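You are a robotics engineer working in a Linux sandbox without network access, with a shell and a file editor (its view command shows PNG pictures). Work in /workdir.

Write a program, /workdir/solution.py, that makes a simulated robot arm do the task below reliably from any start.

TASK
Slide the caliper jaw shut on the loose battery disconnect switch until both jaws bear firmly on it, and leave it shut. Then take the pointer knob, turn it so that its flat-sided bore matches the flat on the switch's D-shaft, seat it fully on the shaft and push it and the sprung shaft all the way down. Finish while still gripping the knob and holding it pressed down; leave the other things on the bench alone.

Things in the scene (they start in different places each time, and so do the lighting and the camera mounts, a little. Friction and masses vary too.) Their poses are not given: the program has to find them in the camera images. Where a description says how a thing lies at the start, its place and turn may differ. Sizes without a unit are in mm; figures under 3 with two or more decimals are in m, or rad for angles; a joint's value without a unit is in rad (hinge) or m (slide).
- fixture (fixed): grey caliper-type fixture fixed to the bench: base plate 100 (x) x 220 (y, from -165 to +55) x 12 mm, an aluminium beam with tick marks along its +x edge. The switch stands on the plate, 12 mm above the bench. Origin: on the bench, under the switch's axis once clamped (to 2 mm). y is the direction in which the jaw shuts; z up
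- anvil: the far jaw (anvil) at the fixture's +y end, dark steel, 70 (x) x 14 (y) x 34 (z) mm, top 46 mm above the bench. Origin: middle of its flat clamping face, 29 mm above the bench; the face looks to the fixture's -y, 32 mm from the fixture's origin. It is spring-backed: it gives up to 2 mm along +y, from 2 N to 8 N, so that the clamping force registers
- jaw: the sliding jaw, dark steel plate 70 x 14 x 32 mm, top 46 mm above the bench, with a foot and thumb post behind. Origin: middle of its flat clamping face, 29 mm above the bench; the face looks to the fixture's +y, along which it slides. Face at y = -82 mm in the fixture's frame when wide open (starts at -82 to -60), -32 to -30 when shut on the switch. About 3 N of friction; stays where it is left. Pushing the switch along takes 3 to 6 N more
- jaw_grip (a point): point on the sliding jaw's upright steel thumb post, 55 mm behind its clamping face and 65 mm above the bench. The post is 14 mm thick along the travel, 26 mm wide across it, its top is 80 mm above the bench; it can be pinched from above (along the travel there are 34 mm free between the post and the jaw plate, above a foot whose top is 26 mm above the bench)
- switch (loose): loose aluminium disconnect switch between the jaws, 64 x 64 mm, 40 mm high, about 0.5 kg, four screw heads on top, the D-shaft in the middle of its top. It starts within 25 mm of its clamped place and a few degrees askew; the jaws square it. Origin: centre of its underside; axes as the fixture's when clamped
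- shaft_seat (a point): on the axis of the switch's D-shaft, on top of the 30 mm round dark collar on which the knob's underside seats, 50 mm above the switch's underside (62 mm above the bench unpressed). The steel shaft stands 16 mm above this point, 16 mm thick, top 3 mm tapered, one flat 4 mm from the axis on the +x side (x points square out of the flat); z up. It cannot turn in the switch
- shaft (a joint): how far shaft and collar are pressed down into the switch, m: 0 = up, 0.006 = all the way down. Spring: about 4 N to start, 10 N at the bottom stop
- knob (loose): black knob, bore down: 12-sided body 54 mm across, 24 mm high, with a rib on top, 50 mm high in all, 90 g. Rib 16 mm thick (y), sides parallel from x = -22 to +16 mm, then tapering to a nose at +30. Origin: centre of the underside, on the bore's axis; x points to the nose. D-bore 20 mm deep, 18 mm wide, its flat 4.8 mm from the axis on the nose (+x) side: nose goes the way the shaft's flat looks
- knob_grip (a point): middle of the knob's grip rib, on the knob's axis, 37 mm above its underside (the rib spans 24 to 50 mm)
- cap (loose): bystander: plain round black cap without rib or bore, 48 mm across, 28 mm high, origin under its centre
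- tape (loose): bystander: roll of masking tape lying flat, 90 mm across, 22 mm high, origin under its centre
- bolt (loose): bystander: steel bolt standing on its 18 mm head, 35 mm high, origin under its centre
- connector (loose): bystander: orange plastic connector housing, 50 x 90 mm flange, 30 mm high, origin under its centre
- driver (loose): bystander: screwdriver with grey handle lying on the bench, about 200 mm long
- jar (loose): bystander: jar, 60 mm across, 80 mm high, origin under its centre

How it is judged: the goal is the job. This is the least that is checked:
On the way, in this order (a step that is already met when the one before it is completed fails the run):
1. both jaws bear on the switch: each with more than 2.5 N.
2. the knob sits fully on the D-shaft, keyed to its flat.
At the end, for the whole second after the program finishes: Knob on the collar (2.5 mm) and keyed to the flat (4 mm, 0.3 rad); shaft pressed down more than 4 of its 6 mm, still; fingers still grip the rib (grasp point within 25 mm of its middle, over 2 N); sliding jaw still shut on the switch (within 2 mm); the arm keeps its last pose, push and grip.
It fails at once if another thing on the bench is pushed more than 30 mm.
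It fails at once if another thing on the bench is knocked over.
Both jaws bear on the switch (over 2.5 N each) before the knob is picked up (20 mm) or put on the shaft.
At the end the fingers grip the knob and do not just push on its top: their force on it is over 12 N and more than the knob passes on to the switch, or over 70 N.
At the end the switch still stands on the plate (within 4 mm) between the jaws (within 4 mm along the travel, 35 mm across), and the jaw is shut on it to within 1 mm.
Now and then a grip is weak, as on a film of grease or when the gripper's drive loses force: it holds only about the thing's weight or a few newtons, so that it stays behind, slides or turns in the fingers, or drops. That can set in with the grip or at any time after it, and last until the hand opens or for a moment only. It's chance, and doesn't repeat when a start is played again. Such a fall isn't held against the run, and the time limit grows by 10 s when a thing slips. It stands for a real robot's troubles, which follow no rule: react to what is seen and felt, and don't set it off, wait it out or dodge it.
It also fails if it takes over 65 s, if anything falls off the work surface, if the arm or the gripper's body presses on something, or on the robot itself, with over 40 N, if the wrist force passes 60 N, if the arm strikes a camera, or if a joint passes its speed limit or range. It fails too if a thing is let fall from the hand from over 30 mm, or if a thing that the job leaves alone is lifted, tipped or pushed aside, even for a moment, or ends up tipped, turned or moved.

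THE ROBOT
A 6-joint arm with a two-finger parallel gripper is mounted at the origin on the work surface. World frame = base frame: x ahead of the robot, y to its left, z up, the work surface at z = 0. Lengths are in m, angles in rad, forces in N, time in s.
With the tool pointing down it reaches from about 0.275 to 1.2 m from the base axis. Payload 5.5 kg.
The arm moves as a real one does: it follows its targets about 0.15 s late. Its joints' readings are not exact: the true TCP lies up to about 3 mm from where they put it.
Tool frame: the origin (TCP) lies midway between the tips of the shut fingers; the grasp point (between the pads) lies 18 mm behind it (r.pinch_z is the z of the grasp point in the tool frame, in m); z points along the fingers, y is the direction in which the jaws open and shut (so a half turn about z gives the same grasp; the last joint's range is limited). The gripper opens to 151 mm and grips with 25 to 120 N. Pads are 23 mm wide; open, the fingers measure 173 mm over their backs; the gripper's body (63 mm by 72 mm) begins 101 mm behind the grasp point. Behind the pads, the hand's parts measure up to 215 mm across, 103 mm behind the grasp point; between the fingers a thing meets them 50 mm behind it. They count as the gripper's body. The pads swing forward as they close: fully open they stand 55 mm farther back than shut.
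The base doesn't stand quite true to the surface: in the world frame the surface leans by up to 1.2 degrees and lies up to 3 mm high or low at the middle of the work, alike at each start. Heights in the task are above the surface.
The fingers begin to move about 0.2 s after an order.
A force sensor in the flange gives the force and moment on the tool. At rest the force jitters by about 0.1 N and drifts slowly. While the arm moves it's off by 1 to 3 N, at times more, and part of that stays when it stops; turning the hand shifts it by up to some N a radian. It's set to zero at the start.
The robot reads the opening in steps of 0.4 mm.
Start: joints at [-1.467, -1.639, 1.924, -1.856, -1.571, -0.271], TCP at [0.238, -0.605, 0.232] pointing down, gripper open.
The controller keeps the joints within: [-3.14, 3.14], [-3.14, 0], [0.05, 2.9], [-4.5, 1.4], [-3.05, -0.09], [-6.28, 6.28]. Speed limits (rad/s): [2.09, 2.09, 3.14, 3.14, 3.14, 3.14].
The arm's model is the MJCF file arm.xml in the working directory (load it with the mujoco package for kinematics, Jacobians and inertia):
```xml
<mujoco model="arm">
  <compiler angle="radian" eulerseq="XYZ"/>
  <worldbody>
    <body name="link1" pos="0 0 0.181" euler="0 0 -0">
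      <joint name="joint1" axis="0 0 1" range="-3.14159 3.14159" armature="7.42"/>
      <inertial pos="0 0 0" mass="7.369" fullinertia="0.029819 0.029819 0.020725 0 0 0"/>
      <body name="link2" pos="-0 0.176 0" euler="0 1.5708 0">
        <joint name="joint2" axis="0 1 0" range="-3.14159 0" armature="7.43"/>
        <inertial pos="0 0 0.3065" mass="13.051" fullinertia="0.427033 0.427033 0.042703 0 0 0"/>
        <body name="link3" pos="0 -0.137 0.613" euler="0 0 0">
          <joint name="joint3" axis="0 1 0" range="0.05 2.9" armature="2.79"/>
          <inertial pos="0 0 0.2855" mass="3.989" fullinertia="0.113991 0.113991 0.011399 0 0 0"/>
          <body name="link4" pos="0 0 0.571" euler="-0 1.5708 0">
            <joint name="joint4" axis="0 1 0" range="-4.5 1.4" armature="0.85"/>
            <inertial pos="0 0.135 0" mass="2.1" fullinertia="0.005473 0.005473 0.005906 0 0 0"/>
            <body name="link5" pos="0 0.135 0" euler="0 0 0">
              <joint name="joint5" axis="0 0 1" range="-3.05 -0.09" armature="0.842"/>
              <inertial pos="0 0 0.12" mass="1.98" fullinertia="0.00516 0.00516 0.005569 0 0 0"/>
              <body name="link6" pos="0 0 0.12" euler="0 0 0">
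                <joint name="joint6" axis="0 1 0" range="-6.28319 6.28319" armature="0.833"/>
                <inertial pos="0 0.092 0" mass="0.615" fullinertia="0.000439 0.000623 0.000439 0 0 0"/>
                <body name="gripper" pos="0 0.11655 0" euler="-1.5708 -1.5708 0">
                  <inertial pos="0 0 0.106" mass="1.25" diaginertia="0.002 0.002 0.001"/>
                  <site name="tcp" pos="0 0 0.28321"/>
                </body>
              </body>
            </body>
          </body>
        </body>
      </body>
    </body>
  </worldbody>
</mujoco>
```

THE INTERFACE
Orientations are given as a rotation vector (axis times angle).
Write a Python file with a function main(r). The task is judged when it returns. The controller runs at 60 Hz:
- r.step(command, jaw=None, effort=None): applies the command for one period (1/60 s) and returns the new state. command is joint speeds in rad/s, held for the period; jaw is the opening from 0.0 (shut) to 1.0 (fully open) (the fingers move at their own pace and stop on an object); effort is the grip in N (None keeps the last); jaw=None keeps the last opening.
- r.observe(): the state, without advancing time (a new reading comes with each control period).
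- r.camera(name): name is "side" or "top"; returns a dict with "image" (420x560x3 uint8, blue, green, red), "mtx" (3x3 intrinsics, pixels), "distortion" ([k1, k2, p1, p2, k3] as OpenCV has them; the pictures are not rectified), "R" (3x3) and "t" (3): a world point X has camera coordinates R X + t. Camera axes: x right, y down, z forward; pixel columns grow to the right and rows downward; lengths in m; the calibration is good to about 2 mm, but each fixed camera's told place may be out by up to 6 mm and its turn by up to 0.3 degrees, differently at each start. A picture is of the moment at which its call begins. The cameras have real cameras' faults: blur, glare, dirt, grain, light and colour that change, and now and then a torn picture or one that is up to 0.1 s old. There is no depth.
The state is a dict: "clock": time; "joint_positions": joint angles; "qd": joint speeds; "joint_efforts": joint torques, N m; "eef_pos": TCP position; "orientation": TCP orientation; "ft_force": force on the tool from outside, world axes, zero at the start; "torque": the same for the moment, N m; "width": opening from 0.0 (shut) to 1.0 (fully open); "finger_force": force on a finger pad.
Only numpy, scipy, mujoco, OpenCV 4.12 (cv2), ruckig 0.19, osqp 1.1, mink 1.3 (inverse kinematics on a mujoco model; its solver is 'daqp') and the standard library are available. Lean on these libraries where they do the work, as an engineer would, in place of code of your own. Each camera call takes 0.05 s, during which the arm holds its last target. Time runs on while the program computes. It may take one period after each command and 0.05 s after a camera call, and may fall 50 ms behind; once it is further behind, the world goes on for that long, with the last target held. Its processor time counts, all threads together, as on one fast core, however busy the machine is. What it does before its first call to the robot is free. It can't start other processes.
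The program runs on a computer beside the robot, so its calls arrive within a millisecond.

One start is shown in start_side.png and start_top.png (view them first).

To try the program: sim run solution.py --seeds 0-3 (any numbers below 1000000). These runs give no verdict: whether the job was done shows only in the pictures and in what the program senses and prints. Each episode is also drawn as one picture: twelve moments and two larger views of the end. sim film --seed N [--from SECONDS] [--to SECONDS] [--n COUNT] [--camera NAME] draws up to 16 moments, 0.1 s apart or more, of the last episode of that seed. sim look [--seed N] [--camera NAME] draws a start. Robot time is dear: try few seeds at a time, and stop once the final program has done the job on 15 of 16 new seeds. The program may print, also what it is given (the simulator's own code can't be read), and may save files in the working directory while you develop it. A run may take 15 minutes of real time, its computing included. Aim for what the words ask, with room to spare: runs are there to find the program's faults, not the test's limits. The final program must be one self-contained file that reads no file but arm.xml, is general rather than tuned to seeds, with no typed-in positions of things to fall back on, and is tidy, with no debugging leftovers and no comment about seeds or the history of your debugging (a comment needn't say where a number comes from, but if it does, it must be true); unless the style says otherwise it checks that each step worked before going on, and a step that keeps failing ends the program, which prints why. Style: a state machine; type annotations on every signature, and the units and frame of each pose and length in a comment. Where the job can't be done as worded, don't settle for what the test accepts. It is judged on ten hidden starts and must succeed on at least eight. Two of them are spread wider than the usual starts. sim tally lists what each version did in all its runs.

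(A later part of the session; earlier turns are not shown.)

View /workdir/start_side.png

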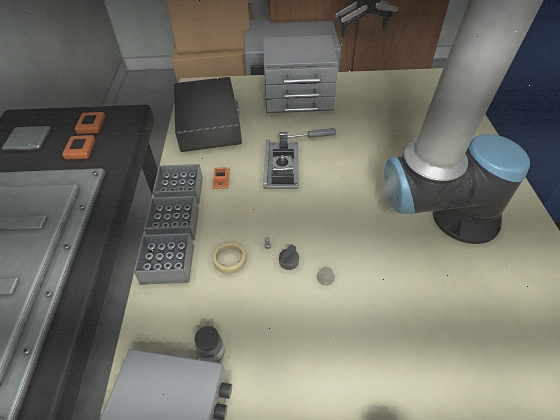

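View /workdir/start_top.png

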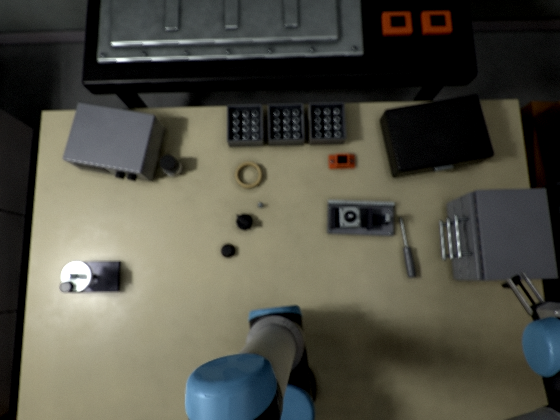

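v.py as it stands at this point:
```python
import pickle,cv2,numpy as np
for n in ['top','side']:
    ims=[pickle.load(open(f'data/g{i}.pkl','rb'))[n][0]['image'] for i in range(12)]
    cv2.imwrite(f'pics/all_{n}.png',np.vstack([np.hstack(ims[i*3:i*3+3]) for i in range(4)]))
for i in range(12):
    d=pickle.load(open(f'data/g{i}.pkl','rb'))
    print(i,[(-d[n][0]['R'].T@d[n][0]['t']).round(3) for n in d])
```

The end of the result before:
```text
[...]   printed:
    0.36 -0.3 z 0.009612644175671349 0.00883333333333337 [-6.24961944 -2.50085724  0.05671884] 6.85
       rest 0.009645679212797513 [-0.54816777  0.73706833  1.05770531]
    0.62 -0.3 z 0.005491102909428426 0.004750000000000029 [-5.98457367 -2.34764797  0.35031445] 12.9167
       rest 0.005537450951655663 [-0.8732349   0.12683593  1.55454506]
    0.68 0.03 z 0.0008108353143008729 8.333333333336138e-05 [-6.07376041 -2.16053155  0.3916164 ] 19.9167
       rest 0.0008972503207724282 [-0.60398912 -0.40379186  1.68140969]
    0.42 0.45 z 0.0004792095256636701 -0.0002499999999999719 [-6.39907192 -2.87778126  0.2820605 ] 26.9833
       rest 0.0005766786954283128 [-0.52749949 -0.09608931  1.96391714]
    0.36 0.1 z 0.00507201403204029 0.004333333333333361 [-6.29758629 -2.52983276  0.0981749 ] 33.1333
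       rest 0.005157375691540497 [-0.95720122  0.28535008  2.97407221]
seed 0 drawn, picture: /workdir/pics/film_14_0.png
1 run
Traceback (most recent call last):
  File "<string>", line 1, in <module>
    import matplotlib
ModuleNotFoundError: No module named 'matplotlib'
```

```bash
cd /workdir; cat > a.py <<'E'
import pickle,numpy as np,cv2
np.set_printoptions(precision=3,suppress=True,linewidth=170)
L,P=pickle.load(open('probe.pkl','rb'))
i=np.argmax(L[:,3]>.2305+0) if 0 else 125
print(np.c_[L[i:i+25,0],L[i:i+25,[3,6]]*1e3,L[i:i+25,7:10]])
i=np.searchsorted(L[:,0],12.85)
print(np.c_[L[i:i+25,0],L[i:i+25,[3,6]]*1e3,L[i:i+25,7:10]])
print(np.c_[L[:110:6,0],L[:110:6,1:7]*1e3,L[:110:6,7:10],L[:110:6,13:]])
A=np.array([[.36,-.3,9.65],[.62,-.3,5.54],[.68,.03,.9],[.42,.45,.58],[.36,.1,5.16]])
X=np.c_[A[:,0]-.55,A[:,1],np.ones(5)];c=np.linalg.lstsq(X,A[:,2])[0];print(c,X@c-A[:,2])
o=[]
for c,s in P:
    p=c['mtx']@(c['R']@s['eef_pos']+c['t']);p=p[:2]/p[2];print(s['width'],p)
    o.append(cv2.resize(cv2.getRectSubPix(c['image'],(100,160),(p[0],p[1]-60)),None,fx=4.5,fy=4.5,interpolation=cv2.INTER_CUBIC))
cv2.imwrite('pics/grip.png',np.hstack(o))
E
python a.py
```

View /workdir/pics/grip.png

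```text
[[  2.1   230.    230.032  -6.046  -2.91   -0.364]
 [  2.117 231.    230.052  -6.19   -2.702  -0.279]
 [  2.133 231.    230.036  -5.974  -2.818  -0.352]
 [  2.15  231.    230.091  -6.172  -2.605  -0.999]
 [  2.167 231.    230.107  -6.328  -2.745  -0.683]
 [  2.183 231.    230.248  -6.445  -2.424  -0.308]
 [  2.2   231.    230.319  -6.525  -2.814  -0.426]
 [  2.217 231.    230.411  -6.49   -2.825  -0.295]
 [  2.233 231.    230.523  -6.383  -2.418  -0.337]
 [  2.25  231.    230.629  -6.405  -2.542  -0.262]
 [  2.267 231.    230.723  -6.408  -2.809   0.035]
 [  2.283 231.    230.777  -6.429  -2.822  -0.15 ]
 [  2.3   231.    230.852  -6.544  -2.425  -0.233]
 [  2.317 231.    230.884  -6.303  -2.495  -0.222]
 [  2.333 231.    230.904  -6.094  -2.142  -0.327]
 [  2.35  231.    230.893  -6.28   -2.886  -0.046]
 [  2.367 231.    230.949  -6.692  -2.459  -0.578]
 [  2.383 231.    230.937  -6.318  -2.754  -0.602]
 [  2.4   231.    230.963  -6.368  -2.385  -0.34 ]
 [  2.417 231.    230.996  -6.406  -2.82   -0.801]
 [  2.433 231.    230.991  -6.516  -2.801  -0.435]
 [  2.45  231.    231.049  -6.48   -2.433  -0.475]
 [  2.467 231.    231.03   -6.178  -2.532  -0.404]
 [  2.483 231.    230.983  -6.47   -2.853  -0.367]
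 [  2.5   231.    231.035  -6.46   -2.75   -0.021]]
[[12.85   5.083  5.79  -6.27  -2.504  0.378]
 [12.867  5.     5.722 -6.175 -2.594  0.401]
 [12.883  4.917  5.651 -6.099 -2.365  0.521]
 [12.9    4.833  5.576 -6.171 -2.199  1.597]
 [12.917  4.75   5.491 -7.247 -2.605  3.906]
 [12.933  5.491  5.488 -8.445 -1.755  5.817]
 [12.95   5.491  5.423 -9.287 -1.365  8.   ]
 [12.967  5.491  5.427 -9.222 -1.244  8.632]
 [12.983  5.491  5.456 -9.011 -0.988  7.317]
 [13.     5.491  5.507 -8.314 -1.383  5.861]
 [13.017  5.491  5.528 -7.671 -1.475  5.006]
 [13.033  5.491  5.492 -7.735 -1.69   4.321]
 [13.05   5.491  5.51  -7.515 -1.951  3.642]
 [13.067  5.491  5.503 -6.955 -1.831  3.212]
 [13.083  5.491  5.536 -7.056 -2.008  3.081]
 [13.1    5.491  5.525 -6.972 -2.005  2.251]
 [13.117  5.491  5.525 -6.8   -2.196  2.352]
 [13.133  5.491  5.564 -6.997 -2.054  2.569]
 [13.15   5.491  5.5   -6.484 -2.364  2.087]
 [13.167  5.491  5.57  -6.781 -1.939  2.299]
 [13.183  5.491  5.547 -6.739 -2.109  1.884]
 [13.2    5.491  5.523 -6.513 -2.172  2.137]
 [13.217  5.491  5.578 -6.697 -2.325  1.985]
 [13.233  5.491  5.588 -6.554 -2.165  1.791]
 [13.25   5.491  5.529 -6.602 -2.381  1.988]]
[[   0.017  237.933 -604.864  231.983  237.963 -604.906  232.028    0.184    0.052    0.006    0.999    0.   ]
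 [   0.117  238.355 -603.811  231.976  238.009 -604.854  232.026    0.151   -0.132    0.004    0.999    0.   ]
 [   0.217  240.381 -598.752  231.943  238.358 -603.918  232.01    -0.751   -0.332    0.057    0.992    0.   ]
 [   0.317  244.808 -587.694  231.872  239.899 -600.045  231.995   -0.874   -1.04     0.781    0.921    0.   ]
 [   0.417  251.946 -569.867  231.756  243.518 -591.029  231.841   -2.279   -1.456   -0.146    0.824    0.   ]
 [   0.517  261.697 -545.513  231.597  249.586 -575.918  231.821   -1.126   -1.062   -0.968    0.707    0.   ]
 [   0.617  273.644 -515.676  231.403  258.388 -554.457  231.76    -3.095   -0.644   -1.096    0.572    0.   ]
 [   0.717  287.131 -481.991  231.184  269.483 -527.267  231.738   -3.901   -2.246   -0.257    0.463    0.   ]
 [   0.817  301.349 -446.481  230.953  282.341 -495.626  231.59    -5.717   -1.191    0.743    0.356    0.   ]
 [   0.917  315.42  -411.34   230.724  296.251 -461.36   231.419   -4.031   -1.597   -2.386    0.252    0.   ]
 [   1.017  328.478 -378.728  230.512  310.291 -426.632  231.213   -2.242   -0.307   -0.54     0.145    0.   ]
 [   1.117  339.755 -350.561  230.329  323.547 -393.487  230.958   -5.779    0.511    0.038    0.038    0.   ]
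 [   1.217  348.668 -328.303  230.184  335.241 -363.911  230.725   -3.412   -0.149   -1.523    0.       0.   ]
 [   1.317  354.894 -312.751  230.083  344.873 -339.49   230.539   -7.127   -1.053   -1.052   -0.       0.   ]
 [   1.417  358.465 -303.834  230.025  351.922 -321.2    230.296   -6.153   -1.194   -1.32    -0.       0.   ]
 [   1.517  359.841 -300.398  230.003  356.448 -309.377  230.145   -5.353   -0.763   -0.299   -0.       0.   ]
 [   1.617  360.    -300.     230.     358.828 -303.262  230.119   -6.129   -1.848    0.21    -0.       0.   ]
 [   1.717  360.    -300.     230.     359.688 -300.939  230.039   -5.86    -1.967   -0.199    0.       0.   ]
 [   1.817  360.    -300.     230.     359.943 -300.298  230.035   -6.06    -2.899   -0.502    0.       0.   ]]
[-15.858 -10.886   3.339] [-0.032 -0.045  0.051 -0.078  0.104]
0.0 [275.013 348.574]
0.09970822281167109 [275.009 348.576]
0.24927055702917772 [274.982 348.576]
0.39883289124668436 [275.006 348.582]
```

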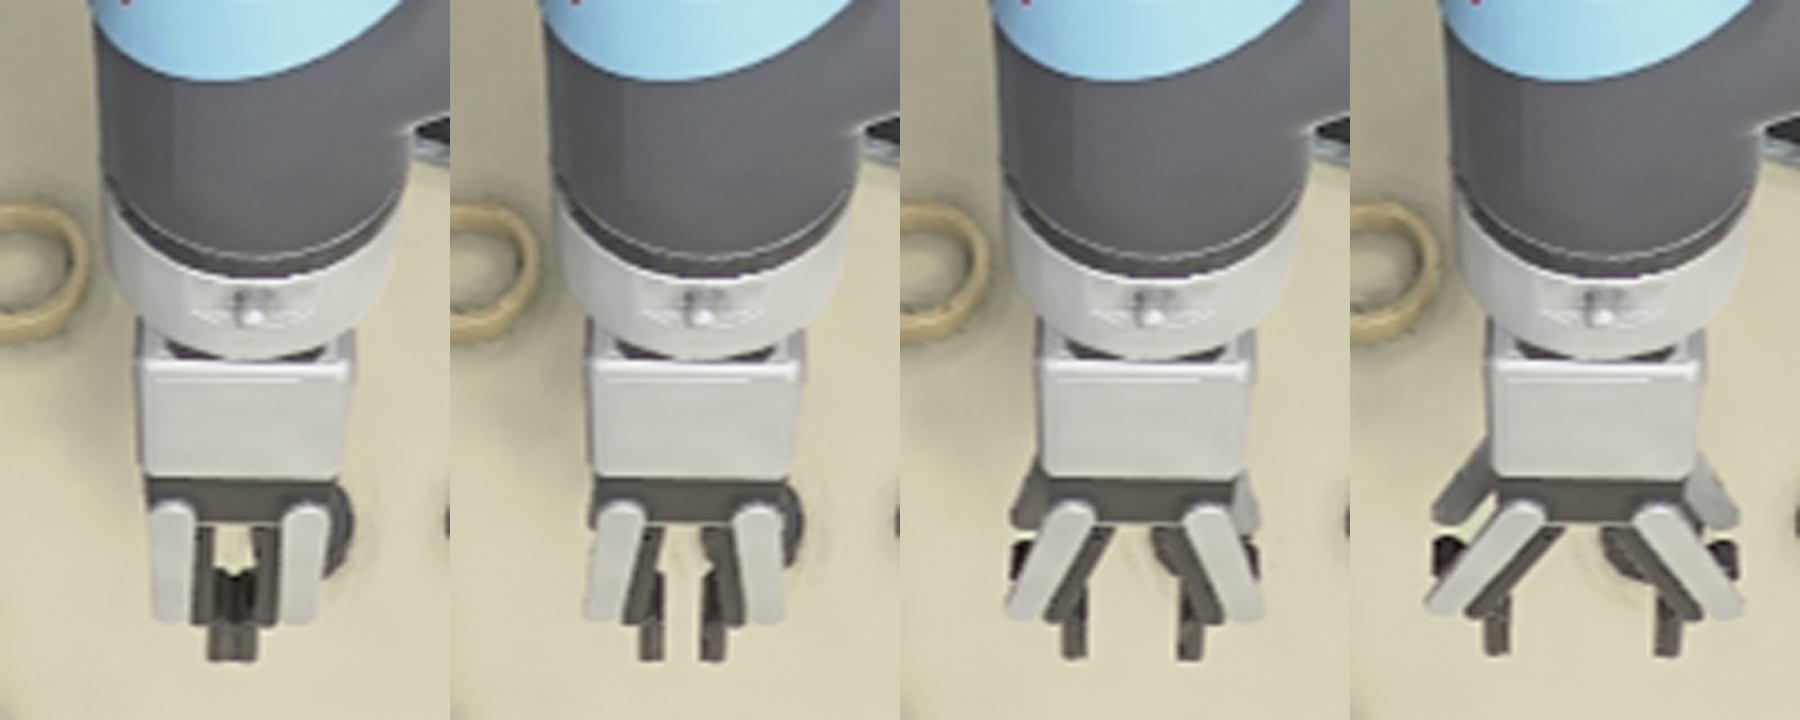

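```bash
cd /workdir; cat > p1.py <<'E'
"""Clamp the disconnect switch in the caliper, then key the knob onto its shaft and hold it down.

Units are m, rad, N and s throughout. Frames:
  world    the robot's base frame, in which the robot and the cameras report.
  bench    the world frame leaned and raised so that z = 0 is the bench top. All planning is done here.
  fixture  origin on the bench under the clamped switch, y the way the jaw shuts, x out of the shaft's flat.
  knob     origin in the middle of the underside, x to the nose, z up.
A "place" is (x, y, yaw) on the bench; a tool "pose" is (x, y, z, yaw) of the TCP in the bench frame,
fingers pointing straight at the bench and opening along the y axis of that yaw.

The cameras find things to about a centimetre. The shaft is found more exactly than that: along the jaw's
travel by where the jaw stops, and across it by seeing the shaft and the held knob with the same camera.
"""
from __future__ import annotations

from dataclasses import dataclass
from enum import Enum, auto
from typing import Any, Callable, NamedTuple, Sequence

import cv2
import mujoco
import numpy as np
import ruckig
from numpy.typing import ArrayLike, NDArray
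from scipy.linalg import block_diag
from scipy.optimize import least_squares
from scipy.spatial.transform import Rotation

Array = NDArray[np.floating]

# The bench top in the world frame, measured by touching it with the fingertips.
BENCH_SLOPE = (-0.0159, -0.0109)  # dz/dx, dz/dy
BENCH_ORIGIN = np.array([0.0, 0.0, 0.0120])  # m, world: where its plane meets the base axis
BENCH_AXES = Rotation.from_rotvec([BENCH_SLOPE[1], -BENCH_SLOPE[0], 0.0]).as_matrix()  # bench to world

# Fixture frame, m.
JAW_SHUT_Y = -0.032  # the jaw's face, from the clamped switch's axis
POST_BEHIND_FACE = 0.062  # from the jaw's face to the back of the thumb post
POST_TOP = 0.080
SEAT_Z = 0.062  # top of the collar, unpressed
SHAFT_TOP = 0.078
SHAFT_TRAVEL = 0.006

# Knob frame, m.
KNOB_SHOULDER = 0.024  # top of the body, foot of the rib
KNOB_TOP = 0.050
RIB_THICKNESS = 0.016

# Gripper, m.
FULL_OPENING = 0.151
FINGER_THICKNESS = 0.011
PAD_WIDTH = 0.023
FINGER_LINK = 0.080  # radius on which the pads swing


class StepFailed(Exception):
    """A step's check did not pass; the message says why."""


def wrap(angle: float) -> float:
    """The same angle within -pi..pi, rad."""
    return (angle + np.pi) % (2 * np.pi) - np.pi


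def turn_z(yaw: float) -> Array:
    """Rotation matrix of a turn about z by yaw, rad."""
    c, s = np.cos(yaw), np.sin(yaw)
    return np.array([[c, -s, 0.0], [s, c, 0.0], [0.0, 0.0, 1.0]])


# ---------------------------------------------------------------------------------------------- shapes

class Prism(NamedTuple):
    """A convex prism of one material."""
    corners: Array  # (2, n, 3), m: lower and upper ring, anticlockwise seen from above
    grey: float  # rough brightness relative to the bench; prisms of equal grey are of the same material
    layer: int  # higher layers are painted over lower ones


def prism(outline: ArrayLike, z0: float, z1: float, grey: float, layer: int) -> Prism:
    """Extrude an (x, y) outline from z0 to z1, all in m in the thing's own frame."""
    xy = np.asarray(outline)
    return Prism(np.array([np.c_[xy, np.full(len(xy), z)] for z in (z0, z1)]), grey, layer)


def box(x0: float, x1: float, y0: float, y1: float, z0: float, z1: float, grey: float, layer: int) -> Prism:
    """A box between the given bounds, m."""
    return prism([(x0, y0), (x1, y0), (x1, y1), (x0, y1)], z0, z1, grey, layer)


def disc(radius: float, z0: float, z1: float, grey: float, layer: int) -> Prism:
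    """A 12-sided cylinder about the z axis, m."""
    angles = np.arange(12) * np.pi / 6
    return prism(radius * np.c_[np.cos(angles), np.sin(angles)], z0, z1, grey, layer)


def moved(shape: Sequence[Prism], position: ArrayLike, axes: Array) -> list[Prism]:
    """The shape in a frame in which its own origin is at position (m) and its axes are as given."""
    return [p._replace(corners=p.corners @ axes.T + position) for p in shape]


def placed(shape: Sequence[Prism], place: ArrayLike) -> list[Prism]:
    """The shape standing at place = (x, y, yaw)."""
    return moved(shape, (place[0], place[1], 0.0), turn_z(place[2]))


FRAME = [box(-0.050, 0.050, -0.165, 0.055, 0.0, 0.012, 0.50, 0),
         box(0.044, 0.056, -0.165, 0.055, 0.0, 0.022, 0.75, 1),
         box(-0.035, 0.035, 0.032, 0.046, 0.012, 0.046, 0.25, 3)]
JAW = [box(-0.035, 0.035, -0.014, 0.0, 0.014, 0.046, 0.25, 3),
       box(-0.016, 0.016, -0.062, -0.014, 0.014, 0.026, 0.25, 2),
       box(-0.013, 0.013, -0.062, -0.048, 0.026, POST_TOP, 0.45, 3)]
SWITCH = [box(-0.032, 0.032, -0.032, 0.032, 0.012, 0.052, 0.70, 3),
          disc(0.015, 0.052, SEAT_Z, 0.20, 4),
          disc(0.0075, SEAT_Z, SHAFT_TOP, 0.65, 5)]
KNOB = [disc(0.027, 0.0, KNOB_SHOULDER, 0.22, 0),
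        prism([(-0.022, -0.008), (0.016, -0.008), (0.030, -0.001), (0.030, 0.001), (0.016, 0.008), (-0.022, 0.008)],
              KNOB_SHOULDER, KNOB_TOP, 0.22, 2)]
CAP = [disc(0.024, 0.0, 0.012, 0.22, 0), disc(0.017, 0.012, 0.028, 0.22, 1)]
JAR = [disc(0.030, 0.0, 0.066, 0.60, 0), disc(0.030, 0.066, 0.080, 0.22, 1)]


def fixture_shape(p: ArrayLike) -> list[Prism]:
    """p: the fixture's place (bench), then the y of the jaw's face and the switch's place (fixture frame)."""
    return placed(FRAME + placed(JAW, (0.0, p[3], 0.0)) + placed(SWITCH, p[4:7]), p[:3])


def knob_shape(place: ArrayLike) -> list[Prism]:
    """The knob standing at a place on the bench."""
    return placed(KNOB, place)


# ---------------------------------------------------------------------------------------------- vision

@dataclass
class View:
    """An undistorted picture and its camera."""
    image: Array  # square root of the brightness, which plays down shadows against dark things
    projection: Array  # 3x4, bench frame (m) to pixels
    eye: Array  # m, bench frame
    blur: float  # pixels

    @staticmethod
    def from_shots(shots: Sequence[dict[str, Any]], blur: float) -> View:
        """The median of several shots, which sheds grain and torn or stale pictures."""
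        shot = shots[-1]
        image = np.sort([s["image"] for s in shots], axis=0)[len(shots) // 2].astype(np.float32)
        image = cv2.undistort(np.sqrt(image / 255), shot["mtx"], shot["distortion"])
        axes, offset = shot["R"] @ BENCH_AXES, shot["R"] @ BENCH_ORIGIN + shot["t"]
        return View(image, shot["mtx"] @ np.c_[axes, offset], -axes.T @ offset, blur)

    def pixels(self, points: Array) -> Array:
        """Where points (..., 3; m, bench frame) appear."""
        h = points @ self.projection[:, :3].T + self.projection[:, 3]
        return h[..., :2] / h[..., 2:]

    def paint(self, shape: Sequence[Prism], corner: ArrayLike, size: ArrayLike, scale: int) -> NDArray[np.uint8]:
        """Number each visible face (0: background) in a window of the picture, magnified by scale."""
        faces = np.zeros((size[1] * scale, size[0] * scale), np.uint8)
        first = np.cumsum([1] + [face_count(p) for p in shape])
        order = [(p.layer, -np.linalg.norm(p.corners[0].mean(0)[:2] - self.eye[:2])) for p in shape]
        for i in sorted(range(len(shape)), key=order.__getitem__):
            rings = np.rint(16 * ((self.pixels(shape[i].corners) - corner + 0.5) * scale - 0.5)).astype(np.int32)
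            low, high = rings
            if face_count(shape[i]) == 2:
                cv2.fillConvexPoly(faces, cv2.convexHull(rings.reshape(-1, 2)), int(first[i] + 1), shift=4)
            else:
                for k in range(len(low)):
                    side = np.array([low[k - 1], low[k], high[k], high[k - 1]])
                    if cv2.contourArea(side, oriented=True) < 0:
                        cv2.fillConvexPoly(faces, side, int(first[i] + 1 + k), shift=4)
            cv2.fillConvexPoly(faces, high, int(first[i]), shift=4)
        return faces


def face_count(p: Prism) -> int:
    """How many colours a prism gets: its top and each side, or all the sides as one if it is round."""
    sides = p.corners.shape[1]
    return 1 + (sides if sides < 12 else 1)


class Patch:
    """The part of a view around a shape, against which shapes are fitted.

    A shape is judged by painting it, giving its faces and the background the colours that suit the picture
    best, and taking what is left unexplained. Lighting and glare therefore need not be known.
    """
    SCALE = 4  # samples per pixel, each way
    GRID = 4  # the background's colour is interpolated between this many points, each way
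    LIKENESS = 4.0  # pull of a face's colour to that of its material, worth so many pixels

    def __init__(self, view: View, shape: Sequence[Prism], margin: int, backdrop: View | None = None) -> None:
        """Take the shape's outline and margin pixels more; backdrop shows the place without the shape."""
        points = view.pixels(np.concatenate([p.corners.reshape(-1, 3) for p in shape]))
        self.view = view
        self.corner = np.maximum(points.min(0).astype(int) - margin, 0)
        self.size = np.minimum(points.max(0).astype(int) + margin + 2, view.image.shape[1::-1]) - self.corner
        if self.size.min() < 2 * margin:
            raise StepFailed("what is looked for is outside the picture")
        (u, v), (w, h) = self.corner, self.size
        covered = (view.paint(shape, self.corner, self.size, 1) > 0).astype(np.uint8)
        self.mask = cv2.dilate(covered, cv2.getStructuringElement(cv2.MORPH_ELLIPSE, (2 * margin + 1,) * 2)) > 0
        self.colours = view.image[v:v + h, u:u + w][self.mask].astype(float)
        self.contrast = self.colours.std(0).mean() + 1e-3
        self.cell = np.arange(h * self.SCALE)[:, None] // self.SCALE * w + np.arange(w * self.SCALE) // self.SCALE
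        nodes = np.eye(self.GRID ** 2, dtype=np.float32).reshape(self.GRID, self.GRID, -1)
        self.background = cv2.resize(nodes, (int(w), int(h)))[self.mask]
        self.background_pull = self.LIKENESS * (np.eye(self.GRID ** 2) - 1 / self.GRID ** 2)
        if backdrop is not None:
            behind = backdrop.image[v:v + h, u:u + w][self.mask]
            self.background = np.c_[self.background, behind.mean(1) - behind.mean()]
            self.background_pull = block_diag(self.background_pull, 0.0)

    def residual(self, shape: Sequence[Prism]) -> Array:
        """What the shape leaves unexplained in each pixel and colour, as a share of the patch's contrast."""
        w, h = self.size
        greys = np.repeat([p.grey for p in shape], [face_count(p) for p in shape])
        count = len(greys) + 1
        faces = self.view.paint(shape, self.corner, self.size, self.SCALE)
        cover = np.bincount((self.cell * count + faces).ravel(), minlength=w * h * count)
        cover = cover.reshape(h, w, count).astype(np.float32) / self.SCALE ** 2
        cover = cv2.GaussianBlur(cover, (0, 0), self.view.blur)[self.mask]
        basis = np.c_[cover[:, 1:], cover[:, :1] * self.background].astype(float)
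        alike = greys[:, None] == greys
        pull = block_diag(self.LIKENESS * (np.eye(count - 1) - alike / alike.sum(1)), self.background_pull)
        colours = np.linalg.solve(basis.T @ basis + pull + 1e-6 * np.eye(len(pull)), basis.T @ self.colours)
        return (basis @ colours - self.colours).ravel() / self.contrast

    def misfit(self, shape: Sequence[Prism]) -> float:
        """Mean square of the residual with outliers played down: 0 is perfect, about 0.4 explains nothing."""
        return float(np.mean(soften(self.residual(shape)) ** 2))

    def fit(self, build: Callable[[Array], list[Prism]], start: ArrayLike, steps: ArrayLike,
            rounds: int = 8) -> tuple[Array, float]:
        """The parameters of build that suit best, and their misfit. steps each move it by under a pixel."""
        start, steps = np.asarray(start, float), np.asarray(steps, float)

        def residual(x: Array) -> Array:
            return soften(self.residual(build(start + x * steps)))

        def jacobian(x: Array) -> Array:
            return np.array([residual(x + d) - residual(x - d) for d in 0.5 * np.eye(len(x))]).T

        result = least_squares(residual, np.zeros(len(start)), jacobian, x_scale=3.0, ftol=2e-3, max_nfev=rounds)
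        return start + result.x * steps, float(np.mean(result.fun ** 2))


def soften(residual: Array) -> Array:
    """Shrink large residuals, so that glints and shadows count for less."""
    return residual / (1 + (residual / 0.5) ** 2) ** 0.25


SEARCH_CORNER = np.array([0.15, -0.65])  # m, bench frame: the searched area covers what the arm can work in
SEARCH_CELL = 0.004  # m
SEARCH_SIZE = (200, 325)  # cells along x and y


def search(views: Sequence[View], shape: Sequence[Prism], yaws: Array, count: int) -> list[Array]:
    """The count places where the shape correlates best with all views, laid flat on the bench."""
    middle = SEARCH_CORNER + SEARCH_CELL * (np.array(SEARCH_SIZE) // 2)
    to_bench = np.array([[SEARCH_CELL, 0, SEARCH_CORNER[0]], [0, SEARCH_CELL, SEARCH_CORNER[1]],
                         [0, 0, KNOB_SHOULDER], [0, 0, 1]])
    greys = np.sqrt(np.r_[1.0, np.repeat([p.grey for p in shape], [face_count(p) for p in shape])], dtype=np.float32)
    scores = np.zeros((len(yaws), *SEARCH_SIZE[::-1]), np.float32)
    for view in views:
        def flatten(picture: Array) -> Array:
            return cv2.warpPerspective(picture, view.projection @ to_bench, SEARCH_SIZE,
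                                       flags=cv2.INTER_LINEAR | cv2.WARP_INVERSE_MAP, borderMode=cv2.BORDER_REPLICATE)

        scene = flatten(view.image.mean(2))
        for score, yaw in zip(scores, yaws):
            template = flatten(greys[view.paint(placed(shape, (*middle, yaw)), (0, 0), view.image.shape[1::-1], 1)])
            mask = cv2.dilate((template < 0.95).astype(np.uint8), np.ones((7, 7), np.uint8))
            u, v, w, h = cv2.boundingRect(mask)
            match = cv2.matchTemplate(scene, cv2.GaussianBlur(template, (0, 0), 1.0)[v:v + h, u:u + w],
                                      cv2.TM_CCOEFF_NORMED, mask=mask[v:v + h, u:u + w])
            match = cv2.dilate(np.nan_to_num(match, posinf=0.0, neginf=0.0).clip(0, 1), np.ones((3, 3), np.uint8))
            u, v = SEARCH_SIZE[0] // 2 - u, SEARCH_SIZE[1] // 2 - v
            score[v:v + match.shape[0], u:u + match.shape[1]] += cv2.GaussianBlur(match, (0, 0), 0.8)
    places = []
    for _ in range(count):
        k, v, u = np.unravel_index(scores.argmax(), scores.shape)
        places.append(np.r_[SEARCH_CORNER + SEARCH_CELL * np.array([u, v]), yaws[k], scores.max()])
        scores[:, max(v - 10, 0):v + 11, max(u - 10, 0):u + 11] = 0
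    return places
E
cat > t1.py <<'E'
from p1 import *
import pickle,time
np.set_printoptions(precision=3,suppress=True,linewidth=170)
def load(i):
    d=pickle.load(open(f'data/g{i}.pkl','rb')); return [View.from_shots(d['side'],.6),View.from_shots(d['top'],1.1)]
def overlay(v,shape,h=45,s=5):
    pts=v.pixels(np.concatenate([p.corners.reshape(-1,3) for p in shape])); c=((pts.min(0)+pts.max(0))/2).astype(int)-h
    im=v.image[c[1]:c[1]+2*h,c[0]:c[0]+2*h]; im=cv2.resize(im/im.max()*255,None,fx=s,fy=s,interpolation=cv2.INTER_CUBIC).clip(0,255).astype(np.uint8)
    f=v.paint(shape,c,(2*h,2*h),s); e=(f!=np.roll(f,1,0))|(f!=np.roll(f,1,1)); im[e]=im[e]*.5+np.array([0,0,127]); return im
if __name__=='__main__':
  o=[];S=[]
  for i in range(12):
    V=load(i); t=time.process_time()
    c=search(V,fixture_shape([0,0,0,-.07,0,-.012,0]),np.arange(36)*np.pi/18,2); t1=time.process_time()
    k=search(V,KNOB,np.array([0.]),6)
    print(i,c,t1-t,time.process_time()-t1); print(np.array(k)[:,[0,1,3]].ravel())
    for v in V:
        t=time.process_time()
        p=np.r_[c[0][:3],-.07,0,-.012,0]
        for m in (7,4):
            p,e=Patch(v,fixture_shape(p),m).fit(fixture_shape,p,[.002,.002,.02,.002,.002,.002,.05])
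        print('  ',p,e,time.process_time()-t); S.append(p)
        if i<6:o.append(overlay(v,fixture_shape(p)))
  np.save('fx.npy',S)
  cv2.imwrite('pics/o.png',np.vstack([np.hstack(o[j:j+4]) for j in (0,4,8)]))
E
OMP_NUM_THREADS=1 OPENBLAS_NUM_THREADS=1 python t1.py
```

View /workdir/pics/o.png

```text
0 [array([ 0.45 , -0.006,  5.934,  1.42 ]), array([0.466, 0.286, 1.571, 1.146])] 1.8003070190000001 0.06966513500000016
[ 0.542  0.294  1.684  0.442  0.286  1.626  0.374  0.534  1.422  0.73  -0.186  1.332  0.778  0.27   1.295  0.422 -0.09   1.187]
   [ 0.447 -0.007  5.941 -0.061 -0.003 -0.005 -0.068] 0.09736967702213213 1.3456164009999996
   [ 0.453 -0.013  5.946 -0.058 -0.004 -0.003 -0.117] 0.1263658642889716 1.4609698149999994
1 [array([ 0.474, -0.106,  0.   ,  1.609]), array([0.326, 0.446, 2.967, 1.169])] 1.863905839 0.0724311360000005
[ 0.518  0.198  1.754  0.626  0.194  1.54   0.342  0.53   1.428  0.718 -0.182  1.396  0.71   0.246  1.374  0.466 -0.214  1.214]
   [ 0.468 -0.101  0.054 -0.072  0.002 -0.015  0.012] 0.0889111380136695 0.8487405260000003
   [ 0.471 -0.111  0.045 -0.058  0.001 -0.007  0.034] 0.0928443818033836 1.2664858519999989
2 [array([ 0.61 , -0.05 ,  5.934,  1.667]), array([0.306, 0.446, 2.793, 1.13 ])] 1.892310685 0.07222163700000017
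[ 0.51   0.126  1.772  0.498  0.278  1.644  0.574 -0.138  1.408  0.702 -0.174  1.389  0.334  0.534  1.334  0.734  0.298  1.183]
   [ 0.605 -0.046  5.99  -0.073  0.003 -0.01  -0.005] 0.08023802717376459 1.50125654
   [ 0.607 -0.049  5.966 -0.066 -0.    -0.008 -0.042] 0.09686349571398654 0.9412626510000006
3 [array([ 0.618, -0.006,  5.934,  1.628]), array([ 0.686, -0.11 ,  4.538,  1.143])] 1.8282019849999998 0.06369643900000099
[ 0.59   0.138  1.765  0.518  0.226  1.585  0.586 -0.094  1.492  0.338  0.542  1.468  0.714 -0.106  1.391  0.722  0.338  1.23 ]
   [ 0.612 -0.001  5.992 -0.072 -0.004 -0.008 -0.07 ] 0.07558205764562125 1.251309613
   [ 0.613 -0.011  5.987 -0.068 -0.007 -0.008 -0.171] 0.09516239861069148 1.3481799319999972
4 [array([0.442, 0.062, 0.349, 1.496]), array([ 0.73 , -0.402,  1.745,  1.109])] 1.8282739980000002 0.06351948100000016
[ 0.558  0.302  1.665  0.622  0.174  1.506  0.702 -0.194  1.342  0.706  0.254  1.244  0.466 -0.042  1.198  0.454 -0.366  1.147]
   [ 0.444  0.059  0.34  -0.075  0.005 -0.016 -0.022] 0.10776355619065522 1.1787052869999997
   [ 0.436  0.068  0.316 -0.076  0.007 -0.019  0.058] 0.093876459732238 1.3043975610000018
5 [array([ 0.614, -0.106,  6.109,  1.547]), array([ 0.354, -0.306,  0.873,  1.075])] 1.842773017999999 0.06779274000000157
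[ 0.634  0.318  1.711  0.462  0.242  1.586  0.742  0.326  1.414  0.602 -0.066  1.272  0.75  -0.198  1.267  0.594 -0.202  1.265]
   [ 0.603 -0.093  6.192 -0.081  0.002 -0.015  0.042] 0.07103874093812743 1.675008623
   [ 0.605 -0.103  6.196 -0.076 -0.003 -0.011  0.08 ] 0.09942527319661987 1.4758139260000007
6 [array([ 0.518, -0.01 ,  6.109,  1.585]), array([0.658, 0.446, 2.967, 1.075])] 1.7528304449999972 0.06780633000000336
[ 0.498  0.278  1.63   0.538  0.206  1.543  0.71  -0.222  1.39   0.498 -0.106  1.351  0.238  0.546  1.266  0.714  0.318  1.237]
   [ 0.518 -0.009  6.146 -0.069 -0.003 -0.003 -0.055] 0.09824076807604536 1.252996678999999
   [ 0.514 -0.014  6.132 -0.067 -0.001 -0.002 -0.03 ] 0.09916367538397362 0.9673568899999978
7 [array([0.514, 0.086, 6.109, 1.608]), array([0.362, 0.454, 3.142, 1.15 ])] 1.7943409259999967 0.066094022999998
[ 0.45   0.338  1.719  0.614  0.258  1.585  0.362  0.538  1.447  0.494 -0.01   1.414  0.702 -0.214  1.389  0.742  0.306  1.246]
   [ 0.511  0.089  6.083 -0.075  0.001 -0.01  -0.024] 0.10287285740661554 1.478656426999997
   [ 0.513  0.082  6.098 -0.07  -0.002 -0.01  -0.055] 0.09621834422646275 1.0107152539999973
8 [array([ 0.462, -0.034,  0.175,  1.634]), array([0.366, 0.454, 3.142, 1.146])] 1.7434929909999966 0.06827745799999718
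[ 0.618  0.266  1.783  0.438  0.222  1.619  0.702 -0.202  1.426  0.478 -0.13   1.34   0.37   0.53   1.321  0.746  0.222  1.247]
   [ 0.46  -0.032  0.193 -0.077 -0.006 -0.01  -0.02 ] 0.0872744092027608 1.1776211399999994
   [ 0.464 -0.033  0.201 -0.069 -0.006 -0.006 -0.032] 0.08878439640948255 1.5245592340000016
9 [array([ 0.594, -0.142,  0.175,  1.66 ]), array([ 0.638, -0.142,  6.109,  1.081])] 1.6362311669999983 0.0697573630000008
[ 0.674  0.246  1.608  0.462  0.294  1.569  0.61  -0.242  1.322  0.75   0.294  1.235  0.274  0.526  1.187  0.586 -0.106  1.169]
   [ 0.591 -0.132  0.212 -0.077 -0.004 -0.009 -0.043] 0.07800622737853659 1.0594597850000014
   [ 0.592 -0.148  0.197 -0.075 -0.001 -0.007 -0.097] 0.08877946380797273 1.1316452249999998
10 [array([ 0.61 , -0.182,  6.109,  1.635]), array([0.354, 0.454, 3.142, 1.119])] 1.7510187199999976 0.058366683999999225
[ 0.666  0.21   1.753  0.49   0.262  1.617  0.354  0.542  1.487  0.734 -0.162  1.354  0.73   0.298  1.288  0.582 -0.278  1.282]
   [ 0.608 -0.178  6.039 -0.067  0.009 -0.014 -0.257] 0.08917809706687634 1.3880487580000036
   [ 0.61  -0.191  6.038 -0.062 -0.005 -0.002 -0.065] 0.08309579352586144 1.0372674650000064
11 [array([ 0.546, -0.178,  5.934,  1.641]), array([ 0.734, -0.402,  1.745,  1.096])] 1.6208792879999976 0.0498859369999991
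[ 0.534  0.206  1.692  0.614  0.238  1.56   0.714 -0.194  1.391  0.714  0.294  1.241  0.506 -0.262  1.239  0.21  -0.042  1.134]
   [ 0.55  -0.175  5.952 -0.068  0.003 -0.008  0.032] 0.0799212536552266 0.8193148960000016
   [ 0.537 -0.178  5.98  -0.066  0.002 -0.003 -0.015] 0.09226863254143375 1.5895208170000004
```

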